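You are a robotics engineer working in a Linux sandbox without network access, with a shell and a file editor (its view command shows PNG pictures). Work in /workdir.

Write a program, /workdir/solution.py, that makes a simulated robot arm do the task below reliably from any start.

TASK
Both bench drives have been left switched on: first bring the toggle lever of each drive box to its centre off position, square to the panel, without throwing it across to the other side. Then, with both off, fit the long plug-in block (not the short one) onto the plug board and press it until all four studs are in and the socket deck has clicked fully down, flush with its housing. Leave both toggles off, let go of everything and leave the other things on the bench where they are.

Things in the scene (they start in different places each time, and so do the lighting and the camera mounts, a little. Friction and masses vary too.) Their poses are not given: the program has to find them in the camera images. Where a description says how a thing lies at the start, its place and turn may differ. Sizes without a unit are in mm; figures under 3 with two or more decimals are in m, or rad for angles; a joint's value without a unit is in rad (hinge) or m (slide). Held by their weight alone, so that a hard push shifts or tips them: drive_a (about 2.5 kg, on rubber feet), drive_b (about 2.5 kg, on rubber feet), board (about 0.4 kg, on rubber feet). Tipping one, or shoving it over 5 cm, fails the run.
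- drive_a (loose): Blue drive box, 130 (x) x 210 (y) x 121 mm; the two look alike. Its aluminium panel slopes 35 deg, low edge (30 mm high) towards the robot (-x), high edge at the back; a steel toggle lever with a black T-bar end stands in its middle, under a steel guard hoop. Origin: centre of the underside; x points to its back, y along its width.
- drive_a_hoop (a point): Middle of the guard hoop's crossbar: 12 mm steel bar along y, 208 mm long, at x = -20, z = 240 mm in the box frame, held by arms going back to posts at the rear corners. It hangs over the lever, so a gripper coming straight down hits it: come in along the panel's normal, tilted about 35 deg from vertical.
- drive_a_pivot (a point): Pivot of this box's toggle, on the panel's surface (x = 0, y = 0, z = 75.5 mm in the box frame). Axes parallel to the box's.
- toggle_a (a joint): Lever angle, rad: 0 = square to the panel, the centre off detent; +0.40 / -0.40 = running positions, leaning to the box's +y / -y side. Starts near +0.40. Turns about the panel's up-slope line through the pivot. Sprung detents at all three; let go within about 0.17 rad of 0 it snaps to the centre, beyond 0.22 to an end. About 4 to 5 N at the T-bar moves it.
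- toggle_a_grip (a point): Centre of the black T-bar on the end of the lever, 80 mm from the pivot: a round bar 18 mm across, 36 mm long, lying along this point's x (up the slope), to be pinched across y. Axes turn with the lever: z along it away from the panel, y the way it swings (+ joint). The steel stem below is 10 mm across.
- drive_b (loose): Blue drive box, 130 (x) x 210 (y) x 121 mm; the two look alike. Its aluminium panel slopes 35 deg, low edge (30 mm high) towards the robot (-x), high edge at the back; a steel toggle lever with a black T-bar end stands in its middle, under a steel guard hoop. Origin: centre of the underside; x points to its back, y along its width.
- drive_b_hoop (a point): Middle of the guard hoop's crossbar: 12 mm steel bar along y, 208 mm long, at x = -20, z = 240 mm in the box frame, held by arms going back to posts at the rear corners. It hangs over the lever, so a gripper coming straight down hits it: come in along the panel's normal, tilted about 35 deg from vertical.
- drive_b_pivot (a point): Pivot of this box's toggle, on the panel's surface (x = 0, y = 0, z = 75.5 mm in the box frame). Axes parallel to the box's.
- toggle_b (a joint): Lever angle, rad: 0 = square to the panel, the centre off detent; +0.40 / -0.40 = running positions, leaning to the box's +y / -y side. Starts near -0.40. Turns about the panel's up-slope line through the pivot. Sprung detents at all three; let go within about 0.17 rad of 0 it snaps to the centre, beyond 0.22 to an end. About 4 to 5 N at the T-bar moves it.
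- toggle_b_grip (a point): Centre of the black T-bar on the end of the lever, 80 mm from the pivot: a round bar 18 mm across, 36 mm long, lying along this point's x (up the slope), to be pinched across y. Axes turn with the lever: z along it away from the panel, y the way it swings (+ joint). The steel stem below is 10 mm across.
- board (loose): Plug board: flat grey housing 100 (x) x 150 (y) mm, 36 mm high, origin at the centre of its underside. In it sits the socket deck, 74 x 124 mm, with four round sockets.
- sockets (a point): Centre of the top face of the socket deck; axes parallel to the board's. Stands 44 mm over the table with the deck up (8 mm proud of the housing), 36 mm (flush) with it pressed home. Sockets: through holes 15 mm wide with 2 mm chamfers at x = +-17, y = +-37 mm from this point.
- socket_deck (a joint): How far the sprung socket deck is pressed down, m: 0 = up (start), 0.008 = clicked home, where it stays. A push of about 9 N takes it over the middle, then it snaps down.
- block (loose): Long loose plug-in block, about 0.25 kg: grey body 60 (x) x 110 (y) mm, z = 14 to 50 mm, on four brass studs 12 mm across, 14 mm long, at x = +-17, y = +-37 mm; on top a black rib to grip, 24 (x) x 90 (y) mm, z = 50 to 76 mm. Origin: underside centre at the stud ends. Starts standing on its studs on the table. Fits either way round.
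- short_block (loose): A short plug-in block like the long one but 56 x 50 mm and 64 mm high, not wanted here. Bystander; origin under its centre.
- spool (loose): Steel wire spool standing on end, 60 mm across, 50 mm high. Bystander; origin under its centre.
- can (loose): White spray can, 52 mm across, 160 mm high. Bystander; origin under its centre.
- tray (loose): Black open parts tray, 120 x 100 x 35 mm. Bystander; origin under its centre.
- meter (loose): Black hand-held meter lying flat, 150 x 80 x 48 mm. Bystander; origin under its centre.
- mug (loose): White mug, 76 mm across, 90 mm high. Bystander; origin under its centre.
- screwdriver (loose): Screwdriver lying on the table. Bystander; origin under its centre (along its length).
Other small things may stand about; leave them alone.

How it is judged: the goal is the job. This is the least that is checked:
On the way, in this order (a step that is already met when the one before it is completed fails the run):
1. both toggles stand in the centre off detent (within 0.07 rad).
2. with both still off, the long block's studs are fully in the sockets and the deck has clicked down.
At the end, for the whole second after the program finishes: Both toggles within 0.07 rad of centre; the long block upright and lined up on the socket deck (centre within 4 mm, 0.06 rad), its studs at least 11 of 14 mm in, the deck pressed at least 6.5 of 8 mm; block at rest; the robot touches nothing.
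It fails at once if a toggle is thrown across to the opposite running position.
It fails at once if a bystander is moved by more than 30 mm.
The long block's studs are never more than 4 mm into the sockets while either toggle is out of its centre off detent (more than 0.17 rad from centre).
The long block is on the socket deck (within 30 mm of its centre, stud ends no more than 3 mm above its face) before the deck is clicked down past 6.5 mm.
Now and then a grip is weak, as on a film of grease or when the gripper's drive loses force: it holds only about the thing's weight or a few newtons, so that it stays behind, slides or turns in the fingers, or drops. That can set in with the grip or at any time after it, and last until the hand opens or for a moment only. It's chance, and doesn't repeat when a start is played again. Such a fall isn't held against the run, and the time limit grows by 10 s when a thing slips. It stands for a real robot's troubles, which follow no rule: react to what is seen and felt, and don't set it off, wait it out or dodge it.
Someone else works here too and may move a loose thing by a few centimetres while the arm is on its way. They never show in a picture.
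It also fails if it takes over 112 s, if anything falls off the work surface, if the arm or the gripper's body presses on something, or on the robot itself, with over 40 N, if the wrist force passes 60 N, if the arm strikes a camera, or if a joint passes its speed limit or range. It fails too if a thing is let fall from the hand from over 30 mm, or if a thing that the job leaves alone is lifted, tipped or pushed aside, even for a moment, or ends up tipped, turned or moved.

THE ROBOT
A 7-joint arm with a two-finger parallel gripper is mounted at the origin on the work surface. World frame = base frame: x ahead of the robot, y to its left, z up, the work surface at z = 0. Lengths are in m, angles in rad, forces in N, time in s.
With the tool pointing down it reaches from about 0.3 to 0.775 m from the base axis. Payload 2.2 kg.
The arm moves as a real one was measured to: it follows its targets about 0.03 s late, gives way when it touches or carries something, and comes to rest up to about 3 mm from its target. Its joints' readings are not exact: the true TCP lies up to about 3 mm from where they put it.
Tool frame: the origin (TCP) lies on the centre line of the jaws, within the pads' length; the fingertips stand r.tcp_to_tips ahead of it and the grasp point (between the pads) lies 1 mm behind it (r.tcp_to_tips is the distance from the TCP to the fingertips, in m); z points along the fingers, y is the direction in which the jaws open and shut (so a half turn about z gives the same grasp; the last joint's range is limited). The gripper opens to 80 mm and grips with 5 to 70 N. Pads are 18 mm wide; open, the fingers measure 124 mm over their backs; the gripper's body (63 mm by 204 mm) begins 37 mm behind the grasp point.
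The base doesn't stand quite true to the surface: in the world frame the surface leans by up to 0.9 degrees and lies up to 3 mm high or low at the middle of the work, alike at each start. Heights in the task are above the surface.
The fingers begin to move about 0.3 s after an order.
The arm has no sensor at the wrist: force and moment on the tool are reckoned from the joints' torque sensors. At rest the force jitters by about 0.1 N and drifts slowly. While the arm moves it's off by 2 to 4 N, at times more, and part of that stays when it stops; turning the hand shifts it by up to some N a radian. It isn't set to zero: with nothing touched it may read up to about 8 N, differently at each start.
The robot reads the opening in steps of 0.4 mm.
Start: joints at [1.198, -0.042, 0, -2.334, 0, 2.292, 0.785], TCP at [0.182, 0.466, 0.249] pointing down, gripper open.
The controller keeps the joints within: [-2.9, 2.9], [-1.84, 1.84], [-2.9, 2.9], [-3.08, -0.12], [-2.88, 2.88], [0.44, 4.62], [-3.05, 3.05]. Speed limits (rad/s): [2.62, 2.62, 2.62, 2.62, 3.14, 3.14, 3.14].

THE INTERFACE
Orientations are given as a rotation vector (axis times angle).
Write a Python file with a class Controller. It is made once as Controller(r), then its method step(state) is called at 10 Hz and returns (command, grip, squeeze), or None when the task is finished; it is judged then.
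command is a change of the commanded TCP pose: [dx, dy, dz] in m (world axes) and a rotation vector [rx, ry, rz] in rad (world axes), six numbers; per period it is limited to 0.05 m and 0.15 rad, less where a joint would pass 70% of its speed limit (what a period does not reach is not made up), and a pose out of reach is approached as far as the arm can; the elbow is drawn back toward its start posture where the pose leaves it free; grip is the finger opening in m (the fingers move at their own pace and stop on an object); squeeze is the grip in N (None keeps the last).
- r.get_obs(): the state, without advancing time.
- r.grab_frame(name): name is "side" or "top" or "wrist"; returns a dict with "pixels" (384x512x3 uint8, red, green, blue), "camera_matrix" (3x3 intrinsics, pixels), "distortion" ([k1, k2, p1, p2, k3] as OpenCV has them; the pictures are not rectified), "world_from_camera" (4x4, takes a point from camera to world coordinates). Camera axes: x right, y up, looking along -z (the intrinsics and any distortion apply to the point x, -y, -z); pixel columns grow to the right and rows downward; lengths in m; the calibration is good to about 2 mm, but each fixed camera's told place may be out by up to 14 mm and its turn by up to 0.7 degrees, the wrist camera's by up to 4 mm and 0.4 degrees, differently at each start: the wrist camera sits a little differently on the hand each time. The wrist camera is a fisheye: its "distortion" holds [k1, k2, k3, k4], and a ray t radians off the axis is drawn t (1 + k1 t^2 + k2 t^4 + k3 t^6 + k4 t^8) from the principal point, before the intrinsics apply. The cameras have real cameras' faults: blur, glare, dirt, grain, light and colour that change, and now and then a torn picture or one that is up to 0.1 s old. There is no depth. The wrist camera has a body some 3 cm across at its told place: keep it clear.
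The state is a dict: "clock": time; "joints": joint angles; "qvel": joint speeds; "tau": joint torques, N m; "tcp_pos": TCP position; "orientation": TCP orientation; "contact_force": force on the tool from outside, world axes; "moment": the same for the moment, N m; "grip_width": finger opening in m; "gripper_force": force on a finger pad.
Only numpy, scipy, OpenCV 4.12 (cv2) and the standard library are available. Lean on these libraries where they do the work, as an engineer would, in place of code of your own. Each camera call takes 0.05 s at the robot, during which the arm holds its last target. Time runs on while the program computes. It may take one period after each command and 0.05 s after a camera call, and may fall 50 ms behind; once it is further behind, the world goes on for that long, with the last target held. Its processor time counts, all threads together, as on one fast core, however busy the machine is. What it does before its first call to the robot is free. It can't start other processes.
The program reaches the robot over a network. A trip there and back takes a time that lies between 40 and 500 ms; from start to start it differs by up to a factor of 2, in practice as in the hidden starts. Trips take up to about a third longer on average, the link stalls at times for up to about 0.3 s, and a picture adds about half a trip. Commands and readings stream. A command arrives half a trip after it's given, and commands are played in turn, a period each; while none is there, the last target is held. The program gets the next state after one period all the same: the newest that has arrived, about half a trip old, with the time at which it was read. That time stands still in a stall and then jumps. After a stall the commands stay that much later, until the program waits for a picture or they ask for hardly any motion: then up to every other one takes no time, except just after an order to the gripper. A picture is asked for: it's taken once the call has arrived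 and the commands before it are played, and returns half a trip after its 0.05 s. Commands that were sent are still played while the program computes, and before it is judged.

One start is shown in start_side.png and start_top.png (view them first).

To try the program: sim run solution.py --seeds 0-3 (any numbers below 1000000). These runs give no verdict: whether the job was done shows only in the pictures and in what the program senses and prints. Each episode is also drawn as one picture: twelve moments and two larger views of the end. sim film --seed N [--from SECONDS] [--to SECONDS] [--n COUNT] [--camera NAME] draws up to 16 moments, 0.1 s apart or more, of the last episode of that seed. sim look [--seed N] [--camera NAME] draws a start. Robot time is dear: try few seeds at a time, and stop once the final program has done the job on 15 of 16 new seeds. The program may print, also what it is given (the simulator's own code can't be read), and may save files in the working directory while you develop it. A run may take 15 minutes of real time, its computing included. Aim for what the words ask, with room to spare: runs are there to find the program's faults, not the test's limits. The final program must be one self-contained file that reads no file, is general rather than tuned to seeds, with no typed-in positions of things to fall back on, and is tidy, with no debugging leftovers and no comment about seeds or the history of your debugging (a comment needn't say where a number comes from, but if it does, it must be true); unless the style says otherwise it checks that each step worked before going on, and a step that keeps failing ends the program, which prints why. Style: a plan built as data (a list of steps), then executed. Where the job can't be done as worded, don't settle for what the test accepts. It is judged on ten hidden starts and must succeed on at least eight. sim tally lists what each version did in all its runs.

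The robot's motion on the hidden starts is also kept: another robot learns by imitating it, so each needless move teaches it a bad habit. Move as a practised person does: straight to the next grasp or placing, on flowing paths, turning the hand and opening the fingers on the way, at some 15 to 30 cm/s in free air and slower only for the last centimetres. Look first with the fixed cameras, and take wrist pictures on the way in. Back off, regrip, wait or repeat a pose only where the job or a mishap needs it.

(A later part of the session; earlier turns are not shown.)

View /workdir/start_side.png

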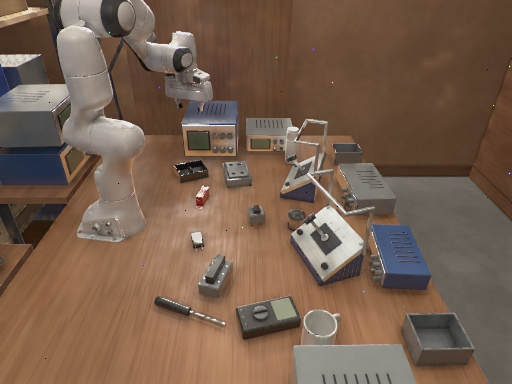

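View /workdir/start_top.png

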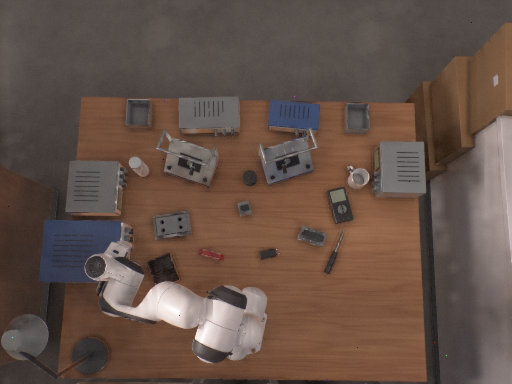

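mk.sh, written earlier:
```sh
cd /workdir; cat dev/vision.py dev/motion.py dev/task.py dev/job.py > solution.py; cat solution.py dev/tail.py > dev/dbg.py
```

```bash
cd /workdir && wc -l dev/*.py solution.py && cat dev/task.py dev/job.py
```

```bash
cd /workdir && cat dev/vision.py; cat dev/tail.py; cat mk.sh
```

```bash
cd /workdir && cat dev/motion.py; diff dev/dbg.py dev/inj1.py | tail -40
```

```text
    25 dev/a.py
    12 dev/b.py
    21 dev/c.py
     5 dev/c2.py
    25 dev/c3.py
     6 dev/d.py
  1154 dev/dbg.py
    17 dev/e.py
    48 dev/explore.py
    27 dev/f.py
    10 dev/forces.py
    43 dev/g.py
    23 dev/g2.py
    12 dev/grab.py
    20 dev/h.py
  1161 dev/inj1.py
  1162 dev/inj2.py
  1163 dev/inj3.py
    11 dev/j.py
   407 dev/job.py
     6 dev/k.py
    13 dev/kin.py
     9 dev/m.py
   251 dev/motion.py
    18 dev/n.py
    29 dev/o.py
    32 dev/o2.py
     7 dev/p.py
    11 dev/show.py
     6 dev/sub.py
    42 dev/tail.py
    77 dev/task.py
    15 dev/util.py
   377 dev/vision.py
  1112 solution.py
  7357 total


# -------------------------------------------------------------------- grasps

TOGGLE_TILT = np.radians(51)     # beyond the panel's normal, so that the wrist camera stays short of the hoop
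TOGGLE_OPENING, TOGGLE_SQUEEZE = 58 * MM, 8.0
RIB_OPENING, RIB_SQUEEZE = 48 * MM, 60.0
RIB_WIDTH = 24 * MM
CARRY_HEIGHT = 0.1
HOVER = 36 * MM                  # above the block's seat, where the straight descent begins
SEATED = pose((DECK_HEIGHT - DECK_TRAVEL - STUD_LENGTH) * UP)     # the block in the board's frame


def backed(tool, way):
    return tool @ pose(-way * UP)


def kept_clear(tool, spheres):
    """A pose in free air, drawn towards the base by as little as gives the hand ample room."""
    options = [shifted(tool, -way * unit(tool[:3, 3] * (1, 1, 0))) for way in np.linspace(0, 0.04, 5)]
    return options[np.minimum(gaps(options, HAND[:3], spheres).min(1), 2 * SAFE_GAP).argmax()]


def toggle_grasp(drive, angle, roll):
    """The tool on the T-bar. The bar is round, so the hand needn't turn with the lever."""
    tool = drive @ PANEL @ pose(turn=(roll, 0, 0)) @ pose(turn=(0, SLOPE - TOGGLE_TILT, 0)) @ HAND_DOWN
    tool[:3, 3] = apply(lever_frame(drive, angle), (-5 * MM, 0, LEVER_LENGTH))
    return tool


def choose_roll(drive, angles, spheres, present=0.0):
    """The least roll about the T-bar that keeps the hand's body clear at these lever angles."""
    def cost(roll):
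        tools = [backed(toggle_grasp(drive, angle, roll), way) for angle in angles for way in (0, 0.03)]
        return abs(roll - present) + 100 * crowding(tools, spheres)
    return min(span(0.5, 0.1), key=cost)


def rib_grasp(tilt, offset):
    """The tool on the block's rib, in the block's frame; the camera is on the +y side."""
    height = 62 * MM + 7 * MM * abs(tilt)
    return pose((0, offset, height), np.pi / 2 * UP) @ pose(turn=(0, -tilt, 0)) @ HAND_DOWN


def turning_cost(start, tool):
    """The spin from one tool pose to another, made dear near the last joint's limits."""
    spin = coordinates(tool)[5]
    return abs(spin - coordinates(start)[5]) + 30 * max(0, abs(spin + START_JOINTS[6]) - 2.6)


def choose_rib_grasp(tool, block, board, spheres):
    """The plainest grasp that leaves the hand clear both where the block is and on the board.

    Returns the block's and the board's poses, each the way round to be used, and the grasp.
    """
    def squeezed(frame):
        nearby = [backed(frame, 0.04), *(shifted(frame, rise * UP) for rise in (0, 0.02, 0.04))]
        return 400 * crowding(nearby, spheres)

    options = []
    for tilt, offset in product((0, 0.2, 0.35, 0.5, -0.2, -0.35), (0, -0.012, 0.012, -0.024, 0.024)):
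        grasp = rib_grasp(tilt, offset)
        picks = [(f, turning_cost(tool, f @ grasp) + squeezed(f @ grasp)) for f in (block, block @ HALF_TURN)]
        places = [(f, squeezed(f @ SEATED @ grasp)) for f in (board, board @ HALF_TURN)]
        for (pick, pick_cost), (place, place_cost) in product(picks, places):
            camera_trails = place[:3, 1] @ (place[:3, 3] - pick[:3, 3]) < 0
            cost = (pick_cost + place_cost + turning_cost(pick @ grasp, place @ grasp) + 1.5 * camera_trails
                    + 4 * abs(tilt) + 100 * abs(offset))
            options.append((cost, pick, place, grasp))
    return min(options, key=first)[1:]


def board_viewpoint(board, grasp, rise):
    """The tool pose, just short of the sockets, from which two of them show past the held block."""
    eye = apply(grasp, HAND[2].mean(0))
    hidden_to = max(eye[1] + (0.055 - eye[1]) * (eye[2] + rise) / (eye[2] - z) for z in (0.014, 0.05))
    return board @ pose((0, min(0, 0.005 - hidden_to), DECK_HEIGHT + rise)) @ grasp


# ------------------------------------------------------------------- the arm

class Arm:
    """Streams motion to the robot. Methods that take time yield one command per period."""

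    def __init__(self, robot):
        self.robot = robot
        self.state = robot.get_obs()
        self.target = self.tool
        self.grip, self.squeeze = TOGGLE_OPENING, TOGGLE_SQUEEZE
        self.camera_from_tool = np.linalg.inv(robot.grab_frame("wrist")["world_from_camera"]) @ self.tool

    @property
    def tool(self):
        return pose(self.state["tcp_pos"], self.state["orientation"])

    @property
    def force(self):
        return np.array(self.state["contact_force"])

    @property
    def width(self):
        return self.state["grip_width"]

    def aim(self, target):
        """The command that takes the target there."""
        command, self.target = change_between(self.target, target), target
        return command

    def follow(self, path, stop=None, brake=False, fingers=None):
        """Play a path; returns False if stop() cut it short, at once or by braking smoothly.

        fingers, an (opening, squeeze), is ordered so that they start to move as the path ends.
        """
        for i, target in enumerate(path[1:]):
            if stop and stop():
                if brake:
                    stride = change_between(self.target, target)
                    for share in (0.6, 0.25):
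                        yield self.aim(nudged(self.target, share * stride))
                return False
            if fingers and i >= len(path) - (3 if fingers[0] else 6):
                self.grip, self.squeeze = fingers
            yield self.aim(target)
        return True

    def path(self, poses, speed, end_speed=NEAR):
        spline = curve([coordinates(p) for p in (self.target, *poses)])
        return timed(spline, self.state["joints"], speed, end_speed)[0]

    def move(self, poses, speed, end_speed=NEAR, **options):
        return self.follow(self.path(poses, speed, end_speed), **options)

    def wait(self, seconds, until=lambda: False):
        for _ in range(round(seconds / PERIOD)):
            if until():
                break
            yield np.zeros(6)
        return until()

    def look(self):
        """A wrist picture. The arm has come to rest for it, so moves go on from its true pose."""
        frame = self.robot.grab_frame("wrist")
        self.state = self.robot.get_obs()
        self.target = frame["world_from_camera"] @ self.camera_from_tool
        view = View(frame, fisheye=True)
        view.blockers.append(cuboid((-30, -102, -104), (26, 102, -34), self.target))
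        half = self.width / MM / 2
        for flip in (ORIGIN, HALF_TURN):
            view.blockers += [cuboid((-12, half - 3, -14), (12, half + 14, 10), self.target @ flip),
                              cuboid((-12, half + 3, -45), (12, half + 26, -10), self.target @ flip)]
        return view


# ------------------------------------------------------------------- the job

RESTING = (0.01, 0.01, 0.01, 0.008, 0.008, 0.1)          # slack of a thing standing on the bench,
FALLEN = (0.02, 0.02, 0.02, 0.15, 0.15, 0.15)            # of the block after a mishap,
GRIPPED = (0.004, 0.002, 0.002, 0.005, 0.005, 0.008)     # of the block held firmly,
SLIPPED = (0.004, 0.01, 0.01, 0.05, 0.005, 0.008)        # and of the block once it has moved between the pads
MIN_SCORE = 0.33      # in the fixed cameras
# What a thing must reach in a wrist picture: search score, support, and the share of it in view.
CONVINCING = {"drive": (0.2, 0.45, 0.35), "block": (0.25, 0.56, 0.7),
              "board": (0.15, 0.55, 0.15), "clicked board": (0.15, 0.55, 0.15)}
BUMP_FORCE = 15.0
PRESS_FORCE = 13.0


class Setback(Exception):
    """A step didn't work. The remedy is a list of steps to take before trying it again."""

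    def __init__(self, reason, remedy=()):
        super().__init__(reason)
        self.remedy = list(remedy)


class Job:
    """The steps of the job and what is known of the scene."""

    def __init__(self, arm):
        self.arm = arm
        self.things = {}            # name: pose
        self.unconfirmed = set()    # things that only the fixed cameras have seen so far
        self.grasp = None           # the tool in the block's frame
        self.picked_from = None
        self.block_slack = RESTING
        self.pressed_before = False
        self.way_out = []           # poses by which the hand leaves its present place
        self.misses = 0             # wrist pictures in a row that didn't show the thing looked for

    # ---- shared parts

    def obstacles(self):
        rows = []
        for name, frame in self.things.items():
            spheres = BEADS.get(name.split()[-1])
            if spheres is not None:
                rows.append(np.c_[apply(frame, spheres[:, :3]), spheres[:, 3]])
        return np.concatenate(rows)

    def locate(self, view, kinds, guesses, reach=0.075, turn=0.45, slack=RESTING):
        """The pose of a thing near one of the guesses in a wrist view, or None."""
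        fits, coarseness = [], 1 if reach < 0.1 else 1.4
        for kind, guess in product(kinds, guesses):
            least_score, least_support, least_share = CONVINCING[kind]
            peaks = view.search(ROUGH[kind], guess, (reach, reach), span(turn, 0.05 * coarseness),
                                2.5 * MM * coarseness, count=4)
            for score, frame in peaks:
                on_a_drive = kind != "drive" and any(distance(frame, self.things[name]) < 0.085 for name in DRIVES)
                if score > max(least_score, 0.6 * peaks[0][0]) and not on_a_drive:
                    support, frame = view.fit(FINE[kind], frame, slack)
                    if support > least_support and view.share_in_view(FINE[kind], frame) > least_share:
                        fits.append((2 * support + score, frame))
        return max(fits, key=first)[1] if fits else None

    def note(self, name, frame, remedy=()):
        """Record what a wrist picture showed of a thing, or raise a setback if it didn't show it."""
        if frame is None:
            self.misses += 1
            raise Setback(f"the wrist camera doesn't show the {name}", remedy)
        self.misses = 0
        if name in self.unconfirmed and name in DRIVES and distance(frame, self.things[name]) < 0.04:
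            # The top camera is out by about as much for the drive's neighbours.
            error = frame[:3, 3] - self.things[name][:3, 3]
            for other in self.unconfirmed - set(DRIVES):
                if name == min(DRIVES, key=lambda drive: distance(self.things[drive], self.things[other])):
                    self.things[other] = shifted(self.things[other], error)
        self.unconfirmed.discard(name)
        self.things[name] = frame
        return frame

    def standoff(self, usual):
        """How far off to look from: farther after each picture that missed."""
        return usual + 0.035 * min(self.misses, 3)

    def travel(self, goal, loaded=False):
        """Leave the present place and go to a pose in free air, from above if carrying the block."""
        arm, spheres = self.arm, self.obstacles()
        goal = kept_clear(goal, spheres)
        change = change_between(arm.target, goal)
        if np.linalg.norm(change[:3]) < 0.12 and np.linalg.norm(change[3:]) < 0.5:
            path = arm.path([*self.way_out, goal], 0.2)
        else:
            arriving, boxes = ([shifted(goal, 0.025 * UP), goal], LOADED_HAND) if loaded else ([goal], HAND)
            path = route([arm.target, *self.way_out], arriving, arm.state["joints"], boxes, spheres)
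        if path is None:
            raise Setback("there is no free way there")
        self.way_out = []

        def strayed():
            return np.linalg.norm(path[:, :3, 3] - arm.tool[:3, 3], axis=1).min() > 0.025

        if not (yield from arm.follow(path, lambda: strayed() or (loaded and self.lost_block()), brake=True)):
            if loaded:
                self.check_held()
            yield from arm.wait(0.6)
            arm.target = arm.tool
            raise Setback("the arm left its path")

    def reach_in(self, grasp, before, squeeze):
        """Go the last centimetres to a grasp, by way of the pose before it, and close the fingers."""
        arm = self.arm
        idle = arm.force
        self.way_out = [before]
        if not (yield from arm.move([before, grasp], 0.15, 0.06, fingers=(0.0, squeeze),
                                    stop=lambda: np.linalg.norm(arm.force - idle) > BUMP_FORCE)):
            raise Setback("the hand ran into something")

    def open_to(self, opening):
        """Order an opening; if the fingers were shut on something, wait until they have let go."""
        arm = self.arm
        shut, width = arm.grip == 0, arm.width
        arm.grip = opening
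        if shut and width > 8 * MM:
            yield from arm.wait(1.2, lambda: arm.width > min(width + 3 * MM, opening - MM))

    def holding(self):
        return abs(self.arm.width - RIB_WIDTH) < 4 * MM

    # ---- finding things

    def find_things(self):
        top, side = (View(self.arm.robot.grab_frame(camera)) for camera in ("top", "side"))
        self.things = {}
        for kind, names in (("drive", DRIVES), ("board", ["board"]), ("block", ["block"]), ("can", ["can"])):
            places = [frame for score, frame in survey(top, side, kind) if score > MIN_SCORE
                      and all(distance(frame, other) > 0.09 for other in self.things.values())][:len(names)]
            if len(places) < len(names) and kind != "can":
                raise Setback(f"the fixed cameras don't show the {kind}")
            self.things.update(zip(names, sorted(places, key=lambda frame: distance(frame, self.arm.target))))
        self.unconfirmed = set(self.things)
        yield from self.arm.wait(PERIOD)

    def find_block(self):
        """Look for the block from higher up, all round the place where it was last known to be."""
        arm, things = self.arm, self.things
        yield from self.open_to(RIB_OPENING)
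        place = np.r_[things["block"][:2, 3], things["board"][2, 3]]
        yield from self.travel(pose(place + self.standoff(0.18) * UP, yaw_of(arm.target) * UP) @ HAND_DOWN)
        heights = (0, 0.02, 0.04) if distance(pose(place), things["board"]) < 0.2 else (0,)
        guesses = [pose(place + height * UP) for height in heights]
        self.note("block", self.locate(arm.look(), ["block"], guesses, 0.16, np.pi / 2, FALLEN))
        self.block_slack = FALLEN

    # ---- the toggles

    def read_lever(self, name):
        """Locate a drive in a wrist picture and return its lever's angle."""
        view = self.arm.look()
        drive = self.locate(view, ["drive"], [self.things[name]])
        support, angle = (0, 0) if drive is None else lever_angle(view, drive)
        self.note(name, drive if support > 0.3 else None)
        return angle

    def switch_off(self, name):
        arm = self.arm
        yield from self.open_to(TOGGLE_OPENING)
        roll = choose_roll(self.things[name], [0], self.obstacles())
        yield from self.travel(backed(toggle_grasp(self.things[name], 0, roll), self.standoff(0.075)))
        angle = self.read_lever(name)
        if abs(angle) < LEVER_OFF:
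            return
        drive = self.things[name]
        pinch = 0.8 * LEVER_ON * np.sign(angle)      # a little inward, so that closing can only draw the lever to off
        roll = choose_roll(drive, [0, pinch], self.obstacles(), roll)
        swing = [toggle_grasp(drive, share * pinch, roll) for share in (1, 0.5, 0)]
        yield from self.reach_in(swing[0], backed(swing[0], 0.06), TOGGLE_SQUEEZE)
        if not (yield from arm.wait(1.5, lambda: arm.width < 0.046)):
            raise Setback("the fingers don't close on the T-bar")
        yield from arm.move(swing[1:], 0.05, fingers=(TOGGLE_OPENING, TOGGLE_SQUEEZE))
        yield from arm.wait(0.4)
        self.way_out = [backed(swing[-1], 0.075)]
        angle = self.read_lever(name)
        if abs(angle) > LEVER_OFF:
            raise Setback(f"the lever stands at {angle:.2f} rad")

    # ---- the block

    def pick_block(self):
        arm, things = self.arm, self.things
        yield from self.open_to(RIB_OPENING)
        block, _, grasp = choose_rib_grasp(arm.target, things["block"], things["board"], self.obstacles())
        yield from self.travel(backed(block @ grasp, 0.085))
        block = self.locate(arm.look(), ["block"], [block], slack=self.block_slack)
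        self.note("block", block, [FIND_BLOCK])
        block, things["board"], grasp = choose_rib_grasp(arm.target, block, things["board"], self.obstacles())
        if crowding([block @ grasp], self.obstacles()) > 2.5 * SAFE_GAP:
            raise Setback("there is no room for the hand", [FIND_BLOCK])
        yield from self.reach_in(block @ grasp, backed(block @ grasp, 0.06), RIB_SQUEEZE)
        if not (yield from arm.wait(1.4, lambda: self.holding() and arm.state["gripper_force"] > RIB_SQUEEZE / 2)):
            raise Setback("the fingers have no firm hold of the rib")
        grasp[1:3, 3] = (np.linalg.inv(block) @ arm.tool)[1:3, 3]
        self.grasp, self.picked_from = grasp, block
        lift = np.clip(CARRY_HEIGHT - block[2, 3], 0.06, CARRY_HEIGHT)
        self.way_out = [kept_clear(shifted(arm.target, lift * UP), self.obstacles())]

    def lost_block(self):
        """Whether the block has left the fingers; until it has, its place is kept up to date."""
        if self.holding():
            self.things["block"] = self.arm.tool @ np.linalg.inv(self.grasp)
        return not self.holding()

    def check_held(self):
        if self.lost_block():
            # Lost while it was hardly off its feet, it is still where it stood; otherwise it must be looked for.
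            stayed = distance(self.things["block"], self.picked_from) < 0.035
            if stayed:
                self.things["block"] = self.picked_from
            raise Setback("the block slipped out of the fingers", [PICK_BLOCK] if stayed else [FIND_BLOCK, PICK_BLOCK])

    def measure_grasp(self, view):
        """See how the block sits between the pads, in case it has slid or swung."""
        tool, hang = self.arm.target, np.linalg.inv(self.grasp)

        def fit(swings, slides, drops, slack):
            offsets = MM * np.array(list(product(span(4.5, 0.75), slides, drops))) @ (tool @ hang)[:3, :3].T
            options = []
            for swing in swings:
                frame = tool @ pose(turn=(0, swing, 0)) @ hang
                scores = view.scores(ROUGH["block"], frame, offsets)
                options.append((scores.max(), shifted(frame, offsets[scores.argmax()])))
            return view.fit(FINE["block"], max(options, key=first)[1], slack)

        support, block = fit([0], span(2, 1), span(2, 1), GRIPPED)
        if support < 0.7:
            other_support, other = fit(span(0.6, 0.05), span(12, 1.5), span(12, 2) - 7, SLIPPED)
            if other_support > max(support + 0.12, 0.45):
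                block = other
        self.grasp = np.linalg.inv(block) @ tool

    def press(self, seat):
        """Lower the tool to its seat until the deck resists firmly. Returns how far short it stopped.

        The target never leads the last known height by much, which bounds the force however late the readings are.
        """
        arm = self.arm
        axis, idle = self.things["board"][:3, 2], None
        height, trim, lead = (arm.target - seat)[:3, 3] @ axis, np.zeros(3), 9 * MM
        for _ in range(60):
            self.check_held()
            offset = (arm.tool - seat)[:3, 3]
            reached = offset @ axis
            if idle is None and reached < HOVER - MM:
                idle, trim = arm.force, (reached * axis - offset).clip(-3 * MM, 3 * MM)
            if idle is not None and ((arm.force - idle) @ axis > PRESS_FORCE or height < -0.022):
                break
            wanted = height - (2 * MM if height > 0 else 1.1 * MM)
            lead = min(lead + 0.4 * MM, 14 * MM) if wanted < reached - 9 * MM else 9 * MM
            height = min(height, max(wanted, reached - lead))
            yield arm.aim(shifted(seat, trim + height * axis))
        return reached

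    def plug_in(self):
        arm, things = self.arm, self.things
        yield from self.travel(board_viewpoint(things["board"], self.grasp, self.standoff(0.03)), loaded=True)
        view = arm.look()
        self.check_held()
        self.measure_grasp(view)
        view.blockers.append(cuboid((-31, -56, 12), (31, 56, 51), arm.target @ np.linalg.inv(self.grasp)))
        kinds = ["board", "clicked board"] if self.pressed_before or self.block_slack is FALLEN else ["board"]
        board = self.note("board", self.locate(view, kinds, [things["board"]]))
        seat, axis = board @ SEATED @ self.grasp, board[:3, 2]
        yield from arm.move([shifted(seat, (HOVER + rise) * axis) for rise in (0.014, 0)], 0.15, 0.07,
                            stop=self.lost_block)
        self.pressed_before = True
        short = yield from self.press(seat)
        if short > DECK_TRAVEL / 2 + MM:
            self.way_out = [shifted(seat, rise * axis) for rise in (HOVER, 1.5 * HOVER)]
            raise Setback(f"it stopped {short / MM:.0f} mm short")
        yield from self.let_go(board)

    def let_go(self, board):
        """Ease off, open, withdraw, and check by eye that the block sits fully down on the board."""
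        arm = self.arm
        arm.grip = RIB_OPENING
        yield from arm.move([arm.tool], NEAR)
        yield from arm.wait(1.0, lambda: arm.width > RIB_WIDTH + MM)
        yield from arm.move([backed(arm.target, 0.04), kept_clear(backed(arm.target, 0.08), self.obstacles())], 0.2, 0.2)
        for _ in range(3):
            block = self.locate(arm.look(), ["block"], [board @ SEATED], 0.006, 0.05)
            if block is not None:
                error = change_between(board @ SEATED, block)
                if np.linalg.norm(error[:2]) < 7 * MM and error[2] < 0.7 * DECK_TRAVEL and abs(error[5]) < 0.06:
                    return
        raise Setback("the block doesn't sit flush", [FIND_BLOCK, PICK_BLOCK])


Step = namedtuple("Step", "name action arguments tries")
DRIVES = ("nearer drive", "farther drive")
FIND_BLOCK = Step("find the block again", Job.find_block, (), 4)
PICK_BLOCK = Step("pick up the block", Job.pick_block, (), 4)
PLAN = [
    Step("find the things", Job.find_things, (), 3),
    *(Step(f"switch off the {name}", Job.switch_off, (name,), 4) for name in DRIVES),
    PICK_BLOCK,
    Step("plug in the block", Job.plug_in, (), 5),
]


def execute(plan, job):
    """Run the steps in turn, yielding their commands; a step that keeps failing ends the run."""
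    steps, failures = list(plan), Counter()
    while steps:
        step = steps.pop(0)
        try:
            yield from step.action(job, *step.arguments)
        except Setback as setback:
            failures[step.name] += 1
            if failures[step.name] >= step.tries:
                print(f"Giving up: could not {step.name}: {setback}.")
                return
            print(f"Could not {step.name}: {setback}. Trying again.")
            steps = [*setback.remedy, step, *steps]
    print("Done: both drives are off and the block is pressed home.")


class Controller:
    def __init__(self, r):
        self.arm = Arm(r)
        self.commands = execute(PLAN, Job(self.arm))

    def step(self, state):
        self.arm.state = state
        command = next(self.commands, None)
        return None if command is None else (command, self.arm.grip, self.arm.squeeze)
```

```text
"""Switch both bench drives off, then press the long block into the plug board.

Things are found by matching their edge models to pictures: roughly in the two
fixed cameras, then closely in the wrist camera on the way in. The job is the
list of steps in PLAN; each step checks its outcome and is tried again if need be.
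Poses are 4x4 matrices; lengths are in m unless multiplied by MM.
"""
from collections import Counter, namedtuple
from itertools import product
from operator import itemgetter

import cv2
import numpy as np
from scipy.interpolate import BSpline
from scipy.ndimage import gaussian_filter1d, maximum_filter, maximum_filter1d
from scipy.spatial.transform import Rotation

cv2.setNumThreads(1)
first = itemgetter(0)
MM = 1e-3
UP = np.array([0.0, 0.0, 1.0])


# ------------------------------------------------------------------ geometry

def pose(position=(0, 0, 0), turn=(0, 0, 0)):
    out = np.eye(4)
    out[:3, :3] = cv2.Rodrigues(np.array(turn, float))[0]
    out[:3, 3] = position
    return out


def apply(frame, points):
    return np.asarray(points) @ frame[:3, :3].T + frame[:3, 3]


def shifted(frame, offset):
    return pose(offset) @ frame


def nudged(frame, change):
    """The frame after a shift and a turn about its own origin, in world axes."""
    out = pose(turn=change[3:]) @ frame
    out[:3, 3] = frame[:3, 3] + change[:3]
    return out


def change_between(a, b):
    """The change for which nudged(a, change) is b."""
    turn = Rotation.from_matrix(b[:3, :3] @ a[:3, :3].T).as_rotvec()
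    return np.r_[b[:3, 3] - a[:3, 3], turn]


def distance(a, b):
    return np.linalg.norm(a[:3, 3] - b[:3, 3])


def yaw_of(frame):
    return np.arctan2(frame[1, 0], frame[0, 0])


def unit(v):
    return v / (np.linalg.norm(v, axis=-1, keepdims=True) + 1e-12)


def span(half, step):
    n = round(half / step)
    return step * np.arange(-n, n + 1)


# --------------------------------------------------------------- edge models

ANY, DARK, BRIGHT = 0, 1, -1     # how the inside of an outline looks beside the outside
ORIGIN = np.eye(4)
HALF_TURN = pose(turn=np.pi * UP)
SLOPE = np.radians(35)
PANEL = pose((0, 0, 75.5 * MM), (0, -SLOPE, 0))    # x up the slope, z out of the panel
LEVER_LENGTH = 80 * MM
LEVER_ON = 0.40
LEVER_OFF = 0.12       # a free lever seen this near to the middle is in the centre detent
DECK_HEIGHT = 44 * MM
DECK_TRAVEL = 8 * MM
STUD_LENGTH = 14 * MM


def cuboid(low, high, frame=ORIGIN):
    """A box, given in mm, as six planes that are negative inside."""
    planes = np.c_[np.r_[np.eye(3), -np.eye(3)], np.r_[-np.array(high), low] * MM]
    return planes @ np.linalg.inv(frame)


def hidden(points, eye, solids):
    """Which of the points have one of the convex solids between them and the eye."""
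    out = np.zeros(len(points), bool)
    for planes in solids:
        start = points @ planes[:, :3].T + planes[:, 3] + 0.3 * MM
        rate = (eye - points) @ planes[:, :3].T + 1e-12
        cross = -start / rate
        out |= np.where(rate < 0, cross, 0).max(1) < np.where(rate > 0, cross, 1).min(1)
    return out


class Model:
    """A thing's edges as sample points, and the solids that can hide them. Built in mm."""

    def __init__(self, spacing):
        self.spacing = spacing
        self.points, self.tangents = np.zeros((0, 3)), np.zeros((0, 3))
        self.radii, self.shades = np.zeros(0), np.zeros(0)
        self.solids = []

    def add(self, points, tangents, shade, frame, radius=0):
        tangents = np.broadcast_to(tangents, points.shape) @ frame[:3, :3].T
        self.points = np.r_[self.points, apply(frame, points * MM)]
        self.tangents = np.r_[self.tangents, tangents]
        self.radii = np.r_[self.radii, np.full(len(points), radius * MM)]
        self.shades = np.r_[self.shades, np.full(len(points), shade)]

    def line(self, a, b, shade=ANY, frame=ORIGIN, radius=0, density=1):
        a, b = np.array(a, float), np.array(b, float)
        n = max(2, round(np.linalg.norm(b - a) * density / self.spacing))
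        self.add(a + np.outer((np.arange(n) + 0.5) / n, b - a), unit(b - a), shade, frame, radius)

    def rod(self, a, b, radius, shade=ANY, density=1):
        self.line(a, b, shade, ORIGIN, radius, density)
        self.line(b, a, shade, ORIGIN, radius, density)

    def rectangle(self, x, y, z, shade=ANY, frame=ORIGIN, density=1):
        corners = [(x, y, z), (-x, y, z), (-x, -y, z), (x, -y, z)]
        for i in range(4):
            self.line(corners[i - 1], corners[i], shade, frame, density=density)

    def circle(self, centre, radius, shade, frame=ORIGIN, density=1):
        n = max(6, round(2 * np.pi * radius * density / self.spacing))
        angles = np.arange(n) * 2 * np.pi / n
        rays = np.c_[np.cos(angles), np.sin(angles), np.zeros(n)]
        self.add(centre + radius * rays, np.cross(UP, rays), shade, frame)

    def screw(self, centre, radius, density):
        if radius > self.spacing:      # too small a detail for a rough model
            self.circle(centre, radius, BRIGHT, density=density)

    def seen_from(self, eye):
        """Points, tangents and shades of the edges in sight, in the model's frame."""
        outward = unit(np.cross(self.tangents, eye - self.points))
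        points = self.points + self.radii[:, None] * outward
        keep = ~hidden(points, eye, self.solids)
        return points[keep], self.tangents[keep], self.shades[keep]


def drive_model(spacing):
    model = Model(spacing)
    model.rectangle(79.3, 105, 0, ANY, PANEL, density=0.5)
    model.rectangle(30, 50, 0.5, DARK, PANEL)
    model.rod((-20, -98, 240), (-20, 98, 240), 6, density=0.4)
    for side in (-1, 1):
        model.circle((-52, side * 80, 12), 8, DARK, PANEL)
    return model


def lever_model(spacing):
    model = Model(spacing)
    model.rod((-16, 0, 80), (16, 0, 80), 9)
    model.rod((0, 0, 15), (0, 0, 70), 5, BRIGHT, density=0.4)
    for end in (-18, 18):
        model.line((end, -6, 84), (end, 6, 84))
    model.solids = [cuboid((-18, -8, 72), (18, 8, 84))]
    return model


def board_model(spacing, deck=44):
    model = Model(spacing)
    model.rectangle(50, 75, 35.5, density=0.8)
    model.rectangle(50, 75, 3, density=0.4)
    model.rectangle(37, 62, deck, density=0.5)
    for x, y in product((-1, 1), repeat=2):
        model.circle((17 * x, 37 * y, deck - 1.5), 7.8, DARK, density=2)
        model.screw((44 * x, 69 * y, 37), 3.4, density=2)
    model.solids = [cuboid((-50, -75, 3), (50, 75, 34.5)), cuboid((-37, -62, 30), (37, 62, deck - 1.5))]
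    return model


def block_model(spacing):
    model = Model(spacing)
    model.rectangle(29.8, 54.8, 49.3)
    model.rectangle(29.8, 54.8, 14.7, density=0.5)
    model.rectangle(11.8, 44.8, 75.3)
    model.rectangle(11.8, 44.8, 50, DARK, density=0.4)
    for x, y in product((-21.5, 21.5), (-30, 0, 30)):
        model.screw((x, y, 51), 3.8, density=4.5)      # surer than the bevelled edges, so weighted more
    model.solids = [cuboid((-30, -55, 14.5), (30, 55, 49.5)), cuboid((-12, -45, 40), (12, 45, 75.5))]
    return model


def can_model(spacing):
    model = Model(spacing)
    model.circle((0, 0, 160), 22, BRIGHT, density=1.2)
    model.circle((0, 0, 0), 26, ANY, density=1.2)
    model.rod((0, 0, 0), (0, 0, 135), 26, BRIGHT, density=0.5)
    model.rod((0, 0, 5), (0, 0, 140), 26, ANY, density=0.5)
    model.solids = [cuboid((-18, -18, 0), (18, 18, 159), pose(turn=turn * UP)) for turn in (0, 0.5, 1)]
    return model


BUILDERS = {"drive": drive_model, "lever": lever_model, "block": block_model, "can": can_model,
            "board": board_model, "clicked board": lambda spacing: board_model(spacing, deck=36)}
ROUGH = {kind: build(10) for kind, build in BUILDERS.items()}
FINE = {kind: build(2.5) for kind, build in BUILDERS.items()}


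# -------------------------------------------------------------------- vision

class View:
    """One picture, rectified, in which models can be searched for and fitted."""
    DIRECTIONS = 16

    def __init__(self, frame, fisheye=False):
        matrix = np.array(frame["camera_matrix"], float)
        lens = np.array(frame["distortion"], float)
        height, width = frame["pixels"].shape[:2]
        margin = 64 if fisheye else 0
        self.size = np.array([width, height]) + 2 * margin
        self.matrix = matrix.copy()
        self.matrix[:2, 2] += margin
        rectify = (cv2.fisheye if fisheye else cv2).initUndistortRectifyMap
        u, v = rectify(matrix, lens, np.eye(3), self.matrix, tuple(self.size), cv2.CV_32FC1)
        self.valid = (u > 3) & (u < width - 4) & (v > 3) & (v < height - 4)
        self.valid[[0, -1]] = self.valid[:, [0, -1]] = False
        rgb = cv2.remap(np.float32(frame["pixels"]), u, v, cv2.INTER_LINEAR, borderMode=cv2.BORDER_REPLICATE)
        self.image = cv2.transform(rgb, np.float32([[0.3, 0.4, 0.3], [0.8, 0, -0.8]]))   # brightness, warmth
        self.camera = np.array(frame["world_from_camera"]) @ np.diag([1.0, -1, -1, 1])
        self.eye = self.camera[:3, 3]
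        self.projection = self.matrix @ np.linalg.inv(self.camera)[:3]
        self.shrink = 4 if fisheye else 1
        self.responses = self.edge_responses()
        self.blockers = []       # solids in front of the scene, in the world frame

    def edge_responses(self):
        """Per pixel and direction, how well an edge (of any shade, or dark inside) fits."""
        image = cv2.resize(self.image, tuple(self.size // self.shrink), interpolation=cv2.INTER_AREA)
        gx, gy = cv2.Sobel(image, -1, 1, 0, scale=1 / 8), cv2.Sobel(image, -1, 0, 1, scale=1 / 8)
        xx, yy, xy = (g[..., 0] + g[..., 1] for g in (gx * gx, gy * gy, gx * gy))
        level = xx + yy + cv2.blur(np.sqrt(xx + yy), (21, 21)) ** 2 + 1
        maps = [(xx - yy) / level, 2 * xy / level, gx[..., 0] / np.sqrt(level), gy[..., 0] / np.sqrt(level)]
        maps = np.array([cv2.GaussianBlur(m, (0, 0), 0.6) for m in maps])
        maps *= self.valid[::self.shrink, ::self.shrink]
        maps[:, -1] = maps[:, :, -1] = 0
        angles = np.arange(self.DIRECTIONS) * 2 * np.pi / self.DIRECTIONS
        none = np.zeros((self.DIRECTIONS, 2))
        mix = np.r_[np.c_[np.cos(2 * angles), np.sin(2 * angles), none], np.c_[none, np.cos(angles), np.sin(angles)]]
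        return np.tensordot(np.float32(mix), maps, 1)

    def project(self, points):
        rays = points @ self.projection[:, :3].T + self.projection[:, 3]
        return rays[:, :2] / np.maximum(rays[:, 2:], 1e-3)

    def outline(self, model, frame):
        """A model's edge points in the world, with their pixels, outward normals and shades."""
        points, tangents, shades = model.seen_from(apply(np.linalg.inv(frame), self.eye))
        ahead = self.project(apply(frame, points + MM * tangents))
        points = apply(frame, points)
        pixels = self.project(points)
        along = unit(ahead - pixels)
        return points, pixels, np.c_[-along[:, 1], along[:, 0]], shades

    def scores(self, model, frame, offsets):
        """The mean edge response of a model at the frame, shifted by each of the offsets."""
        points, _, normals, shades = self.outline(model, frame)
        turns = np.arctan2(normals[:, 1], normals[:, 0]) / (2 * np.pi) + 0.5 * (shades == BRIGHT)
        layers = np.rint(turns * self.DIRECTIONS).astype(int) % self.DIRECTIONS + self.DIRECTIONS * (shades != ANY)
        projection = np.array([[1, 0, 0.5], [0, 1, 0.5], [0, 0, self.shrink]]) @ self.projection
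        rays = np.float32(points @ projection[:, :3].T + projection[:, 3])
        moves = np.float32(projection[:, :3] @ offsets.T)
        _, height, width = self.responses.shape
        starts = np.int32(layers * height * width)[:, None]
        out = []
        for chunk in np.array_split(moves, 1 + len(offsets) // 500, axis=1):
            depth = np.maximum(rays[:, 2:] + chunk[2], 1e-3)
            u = np.int32((rays[:, :1] + chunk[0]) / depth).clip(0, width - 1)
            v = np.int32((rays[:, 1:2] + chunk[1]) / depth).clip(0, height - 1)
            out.append(self.responses.take(starts + v * width + u).mean(0))
        return np.concatenate(out)

    def search(self, model, centre, reach, yaws, step, count=1):
        """The best separate (score, pose) pairs among level shifts and turns of a pose."""
        xs, ys = np.meshgrid(span(reach[0], step), span(reach[1], step), indexing="ij")
        offsets = np.c_[xs.ravel(), ys.ravel(), np.zeros(xs.size)]
        frames = [centre @ pose(turn=yaw * UP) for yaw in yaws]
        scores = np.array([self.scores(model, frame, offsets) for frame in frames])
        best = scores.max(0)
        peaks = np.flatnonzero(best == maximum_filter(best.reshape(xs.shape), 7).ravel())
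        peaks = peaks[np.argsort(-best[peaks])[:count]]
        return [(best[i], shifted(frames[scores[:, i].argmax()], offsets[i])) for i in peaks]

    def match(self, model, frame, reach):
        """For each edge point in sight, the way along its normal to an edge of the picture."""
        points, pixels, normals, shades = self.outline(model, frame)
        u, v = np.rint(pixels).clip(0, self.size - 1).astype(int).T
        keep = self.valid[v, u] & ~hidden(points, self.eye, self.blockers)
        points, pixels, normals, shades = points[keep], pixels[keep], normals[keep], shades[keep]
        if not keep.any():
            return points, normals, np.zeros(0), np.zeros(0)
        steps = span(reach + 3, 0.5)
        probes = pixels[:, None] + steps[:, None] * normals[:, None]
        along = np.c_[normals[:, 1], -normals[:, 0]][:, None]
        profiles = np.mean([cv2.remap(self.image, np.float32(probes + k * along), None, cv2.INTER_LINEAR,
                                      borderMode=cv2.BORDER_REPLICATE) for k in range(-2, 3)], axis=0)
        slopes = 2 * gaussian_filter1d(profiles, 1.8, axis=1, order=1)
        strengths = np.where(shades[:, None] == ANY, np.linalg.norm(slopes, axis=2),
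                             np.maximum(shades[:, None] * slopes[..., 0], 0))
        peaks = (strengths == maximum_filter1d(strengths, 3, axis=1)) & (abs(steps) <= reach)
        best = (strengths * peaks / (1 + (1.5 * steps / reach) ** 2)).argmax(1)
        strength = (strengths * peaks)[np.arange(len(best)), best]
        weights = strength ** 2 / (strength ** 2 + (0.3 * np.median(strength)) ** 2 + 1)
        return points, normals, steps[best], weights

    def support(self, model, frame):
        """The share of the edge points in sight that lie on an edge of the picture."""
        _, _, gaps, weights = self.match(model, frame, 8)
        return weights[abs(gaps) <= 2].sum() / max(len(gaps), 0.15 * len(model.points))

    def share_in_view(self, model, frame):
        return len(self.match(model, frame, 1)[0]) / len(self.outline(model, frame)[0])

    def fit(self, model, frame, slack, reaches=(10, 8, 6, 4, 3, 3)):
        """Settle a model on the picture's edges. Returns (support, pose).

        slack says how far the pose may be out, along and about its own axes.
        """
        total = np.zeros(6)
        prior = np.diag(1 / np.square(slack))
        for reach in reaches:
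            points, normals, gaps, weights = self.match(model, frame, reach)
            axes, pixels = frame[:3, :3].T, self.project(points)
            motions = [*axes, *(np.cross(axis, points - frame[:3, 3]) for axis in axes)]
            rates = np.array([((self.project(points + 1e-5 * m) - pixels) * normals).sum(1) / 1e-5 for m in motions])
            change = np.zeros(6)
            for _ in range(5):
                weighted = rates * weights / (1 + (3 * (gaps - change @ rates) / reach) ** 2) / 9
                change = np.linalg.solve(weighted @ rates.T + prior, weighted @ gaps - prior @ total)
            total += change
            frame = frame @ pose(change[:3], change[3:])
        return self.support(model, frame), frame


WORK_CENTRE = pose((0.52, 0, 0))     # with WORK_REACH, the part of the bench that the arm can work on
WORK_REACH = (0.26, 0.54)
YAWS = {"drive": span(0.8, 0.08), "board": span(np.pi / 2, np.pi / 28)[1:], "block": span(np.pi / 2, np.pi / 22)[1:]}


def survey(top, side, kind):
    """Places for a kind of thing, best first, as (score, pose), from both fixed views."""
    model, found = ROUGH[kind], []
    side_share = 0.15 if kind == "can" else 0.5      # a drive often hides the can from the side
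    for _, frame in top.search(model, WORK_CENTRE, WORK_REACH, YAWS.get(kind, [0]), 5 * MM, count=12):
        score, frame = top.search(model, frame, (4.5 * MM,) * 2, span(0.06, 0.03), 1.5 * MM)[0]
        second, _ = side.search(model, frame, (0.032, 0.048), span(0.05, 0.05), 4 * MM)[0]
        found.append((score + side_share * (second - score), frame))
    separate = []
    for score, frame in sorted(found, key=first, reverse=True):
        if all(distance(frame, other) > 0.12 for _, other in separate):
            separate.append((score, frame))
    return separate


def lever_frame(drive, angle):
    return drive @ PANEL @ pose(turn=(-angle, 0, 0))


def lever_angle(view, drive):
    """The angle at which a drive's lever fits the picture best. Returns (support, angle)."""
    def quality(angle):
        frame = lever_frame(drive, angle)
        return view.support(FINE["lever"], frame) + view.scores(FINE["lever"], frame, np.zeros((1, 3)))[0]

    angle = max(np.add.outer((-LEVER_ON, 0, LEVER_ON), span(0.072, 0.012)).ravel(), key=quality)
    return view.support(FINE["lever"], lever_frame(drive, angle)), angle

import pickle,time,traceback
_C=Controller;_REC=dict(log=[],fr=[],fits=[]);_now=[0]
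def _pr(f):return '%s %s'%((f[:3,3]*1000).round(1),np.degrees(Rotation.from_matrix(f[:3,:3]).as_euler('ZYX')).round(1))
np.set_printoptions(suppress=True)
_fit=View.fit
def _f(s,m,f,*a,**k):
    r=_fit(s,m,f,*a,**k);n=[k for k in FINE if FINE[k] is m][0]
    if a[0] in(RESTING,FALLEN):return r
    _REC['fits'].append((len(_REC['fr'])-1,n,f,r,list(s.blockers)));print('%.1f #%d'%(_now[0],len(_REC['fr'])-1),n,'%.2f'%r[0],_pr(r[1]));return r
View.fit=_f
_la=lever_angle
def lever_angle(v,d):
    r=_la(v,d);print('     lever %.2f %.3f'%r);_REC['fits'].append((len(_REC['fr'])-1,'lever',d,(r[0],lever_frame(d,r[1])),list(v.blockers)));return r
class _R:
    def __init__(s,r):s.r=r
    def get_obs(s):return s.r.get_obs()
    def grab_frame(s,n):
        f=s.r.grab_frame(n);_REC['fr'].append((n,f,s.r.get_obs(),len(_REC['log'])));return f
class Controller(_C):
    def __init__(s,r):super().__init__(_R(r));s.id=int(time.time()*1000)
    def step(s,st):
        _now[0]=st['clock']
        try:c=super().step(st)
        except Exception:print(traceback.format_exc());c=None
        _REC['log'].append((st,c,s.arm.target))
        if c is None or len(_REC['log'])%40==0:pickle.dump(_REC,open('/workdir/data/r_%d.pkl'%s.id,'wb'))
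        if len(_REC['log'])==1:print('rec',s.id,)
        return c

_p=Job.press
def _pp(s,seat):
    n=len(_REC['log']);r=yield from _p(s,seat);L=_REC['log'][n+4:]
    F=np.array([x[0]['contact_force'] for x in L]);F-=F[0];P=(np.array([x[0]['tcp_pos'] for x in L])-seat[:3,3])*1e3
    m=P[:,2]>12;print('     press short %.1f entryF %s lat@24 %s lat@10 %s grasp %s'%(r*1e3,abs(F[m]).max(0).round(1),P[abs(P[:,2]-24).argmin(),:2].round(1),P[abs(P[:,2]-10).argmin(),:2].round(1),_pr(s.grasp)));return r
Job.press=_pp

_loc=Job.locate
def _l(s,v,kinds,g,*a,**k):
    r=_loc(s,v,kinds,g,*a,**k);n=kinds[0];sp=0 if r is None else v.support(FINE[n],r)
    _REC['fits'].append((len(_REC['fr'])-1,n,g[0],(sp,g[0] if r is None else r),list(v.blockers)));print('%.1f #%d'%(_now[0],len(_REC['fr'])-1),n,'%.2f'%sp,r is not None and _pr(r));return r
Job.locate=_l
cd /workdir; cat dev/vision.py dev/motion.py dev/task.py dev/job.py > solution.py; cat solution.py dev/tail.py > dev/dbg.py
```

```text


# ----------------------------------------------------------------- clearance

# Boxes in the tool frame as (low corner, high corner): gripper body, wrist, camera, fingers.
HAND = MM * np.array([[(-32, -102, -104), (32, 102, -37)], [(-50, -50, -260), (50, 50, -104)],
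                      [(64, -9, -99), (95, 21, -69)],
                      [(-11, -56, -37), (11, -24, 8)], [(-11, 24, -37), (11, 56, 8)]])
LOADED_HAND = np.r_[HAND, MM * np.array([[(-60, -30, 0), (60, 30, 66)]])]
SAFE_GAP = 12 * MM


def beads(a, b, radius):
    """Spheres (x, y, z, radius) along a line given in mm."""
    count = 2 + int(np.linalg.norm(np.subtract(b, a)) / 17)
    return MM * np.c_[np.linspace(a, b, count), np.full(count, radius)]


def drive_beads():
    bar = apply(PANEL, MM * np.array([(-14, 0, 80), (14, 0, 80)])) / MM
    rows = [beads(*bar, 10), beads((-20, -100, 240), (-20, 100, 240), 6)]
    for y in (-100, 100):
        rows += [beads((-20, y, 240), (60, y, 240), 6), beads((60, y, 220), (60, y, 116), 6),
                 beads((45, y, 105), (-20, y, 60), 6)]
    return np.concatenate(rows)


BEADS = {"drive": drive_beads(), "can": beads((0, 0, 60), (0, 0, 138), 30)}


def gaps(tools, boxes, spheres):
    """The gap between each box and the nearest sphere, for each of an array of tool poses."""
    tools, boxes, spheres = np.float32(tools), np.float32(boxes), np.float32(spheres)
    local = tools[..., :3, :3].swapaxes(-1, -2) @ (spheres[:, :3].T - tools[..., :3, 3:])
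    out = []
    for low, high in boxes:
        x, y, z = (abs(local[..., i, :] - (low[i] + high[i]) / 2) - (high[i] - low[i]) / 2 for i in range(3))
        outside = np.sqrt(np.maximum(x, 0) ** 2 + np.maximum(y, 0) ** 2 + np.maximum(z, 0) ** 2)
        out.append((outside + np.minimum(np.maximum(np.maximum(x, y), z), 0) - spheres[:, 3]).min(-1))
    return np.stack(out, axis=-1)


def crowding(tools, spheres):
    """By how much the gripper's body, wrist or camera comes nearer to the spheres than is safe."""
    return max(0, SAFE_GAP - gaps(tools, HAND[:3], spheres).min())


# -------------------------------------------------------------------- motion

PERIOD = 0.1
HAND_DOWN = pose(turn=(np.pi, 0, 0))
FAST, NEAR = 0.28, 0.12                   # m/s
TURN_RATE = 1.2                           # rad/s
LINKS = [(0, 0.333, 0), (0, 0, -1), (0, 0.316, 1), (0.0825, 0, 1),
         (-0.0825, 0.384, -1), (0, 0, 1), (0.088, 0, 1)]       # a, d, quarter turns of twist
LINK_FRAMES = np.array([pose((a, 0, 0), (twist * np.pi / 2, 0, 0)) @ pose(d * UP) for a, d, twist in LINKS])
TOOL_FRAME = pose(0.2112 * UP, -np.pi / 4 * UP)
START_JOINTS = np.array([1.198, -0.042, 0, -2.334, 0, 2.292, 0.785])
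JOINT_LOW = np.array([-2.9, -1.84, -2.9, -3.08, -2.88, 0.44, -3.05])
JOINT_HIGH = np.array([2.9, 1.84, 2.9, -0.12, 2.88, 4.62, 3.05])
JOINT_STRIDE = 0.5 * PERIOD * np.array([2.62] * 4 + [3.14] * 3)
POSTURE_PULL = 0.07 * np.array([0, 1, 1, 1, 1, 1, 0])
RAMP = np.array([1, 3, 4, 3, 1]) / 12


def kinematics(joints):
    """Tool poses and Jacobians for rows of joint angles."""
    turns = np.tile(ORIGIN, (*joints.shape, 1, 1))
    turns[..., 0, 0] = turns[..., 1, 1] = np.cos(joints)
    turns[..., 1, 0], turns[..., 0, 1] = np.sin(joints), -np.sin(joints)
    frames = LINK_FRAMES @ turns
    for i in range(1, 7):
        frames[:, i] = frames[:, i - 1] @ frames[:, i]
    tools, axes = frames[:, -1] @ TOOL_FRAME, frames[..., :3, 2]
    arms = tools[:, None, :3, 3] - frames[..., :3, 3]
    return tools, np.concatenate([np.cross(axes, arms), axes], axis=2).swapaxes(1, 2)


def predict_joints(joints, paths, least=None):
    """The joint angles that the arm's own controller will take along each path, and each stride's time.

    A stride takes one period or, given the least times, as long beyond those as the joints need.
    """
    angles = [np.broadcast_to(joints, (len(paths), 7))]
    times = np.full((len(paths), paths.shape[1] - 1), PERIOD)
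    for i in range(times.shape[1]):
        (tools, jacobians), targets = kinematics(angles[-1]), paths[:, i + 1]
        turns = Rotation.from_matrix(targets[:, :3, :3] @ tools[:, :3, :3].swapaxes(1, 2)).as_rotvec()
        pull = POSTURE_PULL * (START_JOINTS - angles[-1])
        wanted = np.dstack([np.hstack([(targets - tools)[:, :3, 3], turns]), jacobians @ pull[..., None]])
        transposed = jacobians.swapaxes(1, 2)
        stride, barred = (transposed @ np.linalg.solve(jacobians @ transposed + 1e-6 * np.eye(6), wanted)).T
        if least is not None:
            times[:, i] = np.maximum(least[:, i], PERIOD * (abs(stride.T) / JOINT_STRIDE).max(1))
        angles.append(angles[-1] + stride.T + (pull - barred.T) * np.minimum(times[:, i, None] / PERIOD, 5))
    return np.stack(angles, axis=1), times


def coordinates(tool):
    """A tool pose as radius, bearing and height, and the hand's outward pitch, sideways lean and spin.

    The spin is counted within the last joint's range, so that paths turn the way round that it can.
    """
    x, y, z = tool[:3, 3]
    bearing = np.arctan2(y, x)
    local = HAND_DOWN @ pose(turn=-bearing * UP) @ tool
    pitch, lean, spin = Rotation.from_matrix(local[:3, :3]).as_euler("YXZ")
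    spin = (spin + START_JOINTS[6] + np.pi) % (2 * np.pi) - np.pi - START_JOINTS[6]
    return np.array([np.hypot(x, y), bearing, z, pitch, lean, spin])


def tool_poses(rows):
    """The inverse of coordinates(), for an array of rows."""
    flat = rows.reshape(-1, 6)
    bearings = Rotation.from_rotvec(np.outer(flat[:, 1], UP)).as_matrix()
    pitch, lean, spin = (Rotation.from_rotvec(np.outer(flat[:, i], np.eye(3)[axis])).as_matrix()
                         for i, axis in ((3, 1), (4, 0), (5, 2)))
    out = np.tile(ORIGIN, (len(flat), 1, 1))
    out[:, :3, :3] = bearings @ HAND_DOWN[:3, :3] @ pitch @ lean @ spin
    out[:, :3, 3] = bearings[:, :, 0] * flat[:, :1] + UP * flat[:, 2:3]
    return out.reshape(*rows.shape[:-1], 4, 4)


def curve(corners):
    """A spline over 0..1 from the first row of coordinates to the last, rounding the others."""
    degree = min(2, len(corners) - 1)
    knots = np.r_[[0] * degree, np.linspace(0, 1, len(corners) - degree + 1), [1] * degree]
    return BSpline(knots, np.array(corners), degree)


def strides(paths):
    """The length and the (small) angle between each pose of a path and the next."""
    steps = np.diff(paths, axis=-3)
    return np.linalg.norm(steps[..., :3, 3], axis=-1), np.linalg.norm(steps[..., :3, :3], axis=(-1, -2)) / np.sqrt(2)


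def least_times(paths):
    lengths, turns = strides(paths)
    return np.maximum(lengths / FAST, turns / TURN_RATE)


def caution(angles):
    """How many times slower to move near a singularity, where joint speeds are hard to foresee."""
    _, jacobians = kinematics(angles.reshape(-1, 7))
    weakest = np.sqrt(np.linalg.eigvalsh(jacobians @ jacobians.swapaxes(1, 2))[:, 0] + 1e-9)
    return np.clip(0.04 / weakest, 1, 3).reshape(angles.shape[:-1])


def timed(spline, joints, speed, end_speed=NEAR):
    """Tool poses and joint angles along a spline, one per period, slowed to suit the joints."""
    grid = np.linspace(0, 1, 150)
    lengths, turns = strides(tool_poses(spline(grid)))
    speeds = np.interp(lengths.sum() - np.cumsum(lengths), [0.015, 0.05], [min(speed, end_speed), speed])
    durations = np.maximum(lengths / speeds, turns / TURN_RATE) + 1e-6
    for _ in range(8):
        clock = np.r_[0, np.cumsum(durations)]
        count = int(np.ceil(clock[-1] / PERIOD))
        ticks = np.r_[0, np.cumsum(np.convolve(np.full(count, clock[-1] / count), RAMP))]
        marks = np.interp(ticks, clock, grid)
        path = tool_poses(spline(marks))
        (angles,), _ = predict_joints(joints, path[None])
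        load = np.maximum((abs(np.diff(angles, axis=0)) / JOINT_STRIDE).max(1),
                          caution(angles[1:]) * least_times(path) / PERIOD)
        if load.max() < 1.1:
            break
        stretch = gaussian_filter1d(maximum_filter1d(load.clip(1, 2), 3), 1)
        durations *= np.interp(grid[1:], (marks[1:] + marks[:-1]) / 2, stretch)
    return path, angles


def joint_room(angles):
    return np.minimum(angles - JOINT_LOW, JOINT_HIGH - angles)


def awkwardness(angles):
    """By how much motions crowd a joint's limit or leave the shoulder or wrist flipped over."""
    room, end = joint_room(angles), angles[..., -1, :]
    cramped = (np.minimum(0.12, room[..., :1, :] - 0.01) - room).max((-1, -2))
    wrist = abs(end[..., 4]) - np.where(end[..., 5] > np.pi, 2.4, 1.2)
    return cramped.clip(0) + wrist.clip(0) + (abs(end[..., 2]) - 1.4).clip(0)


def via_points(a, b):
    """Two rows of coordinates that shape the usual way from a to b."""
    vias = np.array([(2 * a + b) / 3, (a + 2 * b) / 3])
    tilts = np.array([np.arccos(np.cos(row[3]) * np.cos(row[4])) for row in (a, b)])
    tilted = tilts > 0.65
    if not tilted.any():
        # An upright hand goes straight; a tilted one swings round the base to give its wrist room.
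        vias[:, 0] *= np.cos((a[1] - b[1]) / 2)
    elif tilted.all():
        vias[:, 3] = np.arccos(np.clip(np.cos(tilts.max()) / np.cos(vias[:, 4]), -1, 1))
    else:
        # Pitching the hand while it doesn't lean takes the wrist through straight without flipping it.
        vias[:, 3] = np.where(tilted, 0.95, 0.55) * tilts.max()
        vias[:, 4] = 0
    return vias


# Trial changes to the via points: none, or one coordinate of either or both of them, by a small or a large amount.
VIA_CHANGES = np.array([np.zeros((2, 6))] + [
    size * np.outer(which, step) for which, step, size in
    product(((1, 0), (0, 1), (1, 1)), np.diag([0.025, 0.06, 0.02, 0.13, 0.12, 0.2]), (-2.7, -1, 1, 2.7))])


def route(leaving, arriving, joints, boxes, spheres):
    """A short, free path that leaves by one list of poses and arrives by another, or None.

    The usual way is taken if it is good; otherwise its via points are improved step by step.
    """
    head, tail = [coordinates(p) for p in leaving], [coordinates(p) for p in arriving]
    ends, usual = np.array([*leaving, *arriving]), via_points(head[-1], tail[0])
    end_gaps = gaps(ends, boxes, spheres).min(0)
    lowest = np.minimum(usual[:, 2], 0.16)
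    widest = abs(ends[:, 1, 3]).max() + 0.03

    def assess(options):
        corners = [np.tile(row, (len(options), 1)) for row in (*head, *tail)]
        corners[len(head):len(head)] = options.swapaxes(0, 1)
        paths = tool_poses(curve(corners)(np.linspace(0, 1, 32)).swapaxes(0, 1))
        lengths, turns = strides(paths)
        least = least_times(paths)
        angles, times = predict_joints(joints, paths, least)
        times = np.maximum(times, least * caution(angles[:, 1:]))
        shortfall = (np.minimum(end_gaps - 3 * MM, 0.025) - gaps(paths, boxes, spheres)).clip(0).max(2)
        faults = (100 * shortfall.max(1) + 20 * shortfall.sum(1) + 20 * awkwardness(angles)
                  + 50 * (abs(paths[..., 1, 3]).max(1) - widest).clip(0))
        costs = faults + times.sum(1) + 4 * lengths.sum(1) + 0.5 * turns.sum(1)
        return costs, faults + 0.4 * (times - least).sum(1)

    found = []
    for outward, lift in ((0, 0), (-0.08, -0.03), (0.08, 0.15), (-0.12, 0.05)):
        vias = usual + (outward, 0, lift, 0, 0, 0)
        for changes in [VIA_CHANGES[:1]] + [VIA_CHANGES] * 8:
            options = vias + changes
            options[..., 2] = np.maximum(options[..., 2], lowest)
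            options[..., 3:5] = options[..., 3:5].clip((-0.5, -0.7), (1.05, 0.7))
            costs, flaws = assess(options)
            best = costs.argmin()
            vias = options[best]
            if flaws[best] < 0.25 or (len(costs) > 1 and costs[best] > costs[0] - 0.1):
                break
        path, angles = timed(curve([*head, *vias, *tail]), joints, FAST)
        spare = (gaps(path, boxes, spheres) - np.minimum(end_gaps - 6 * MM, 3 * MM)).min()
        flaw = awkwardness(angles) + 50 * max(0, -spare)
        if (spare > -4 * MM and joint_room(angles[1:]).min() > 0.02
                and (abs(np.diff(angles, axis=0)) < 1.35 * JOINT_STRIDE).all()):
            if flaw < 0.05:
                return path
            found.append((flaw, path))
    return min(found, key=first)[1] if found else None
1154a1155,1161
> _q=Job.press;_n=[0]
> def _i(s,seat):
>     _n[0]+=1
>     if _n[0]==1:
>         seat=shifted(seat,(.002,.008,0));yield from s.arm.move([shifted(s.arm.target,(.002,.008,0))],.1)
>     return (yield from _q(s,seat))
> Job.press=_i
```

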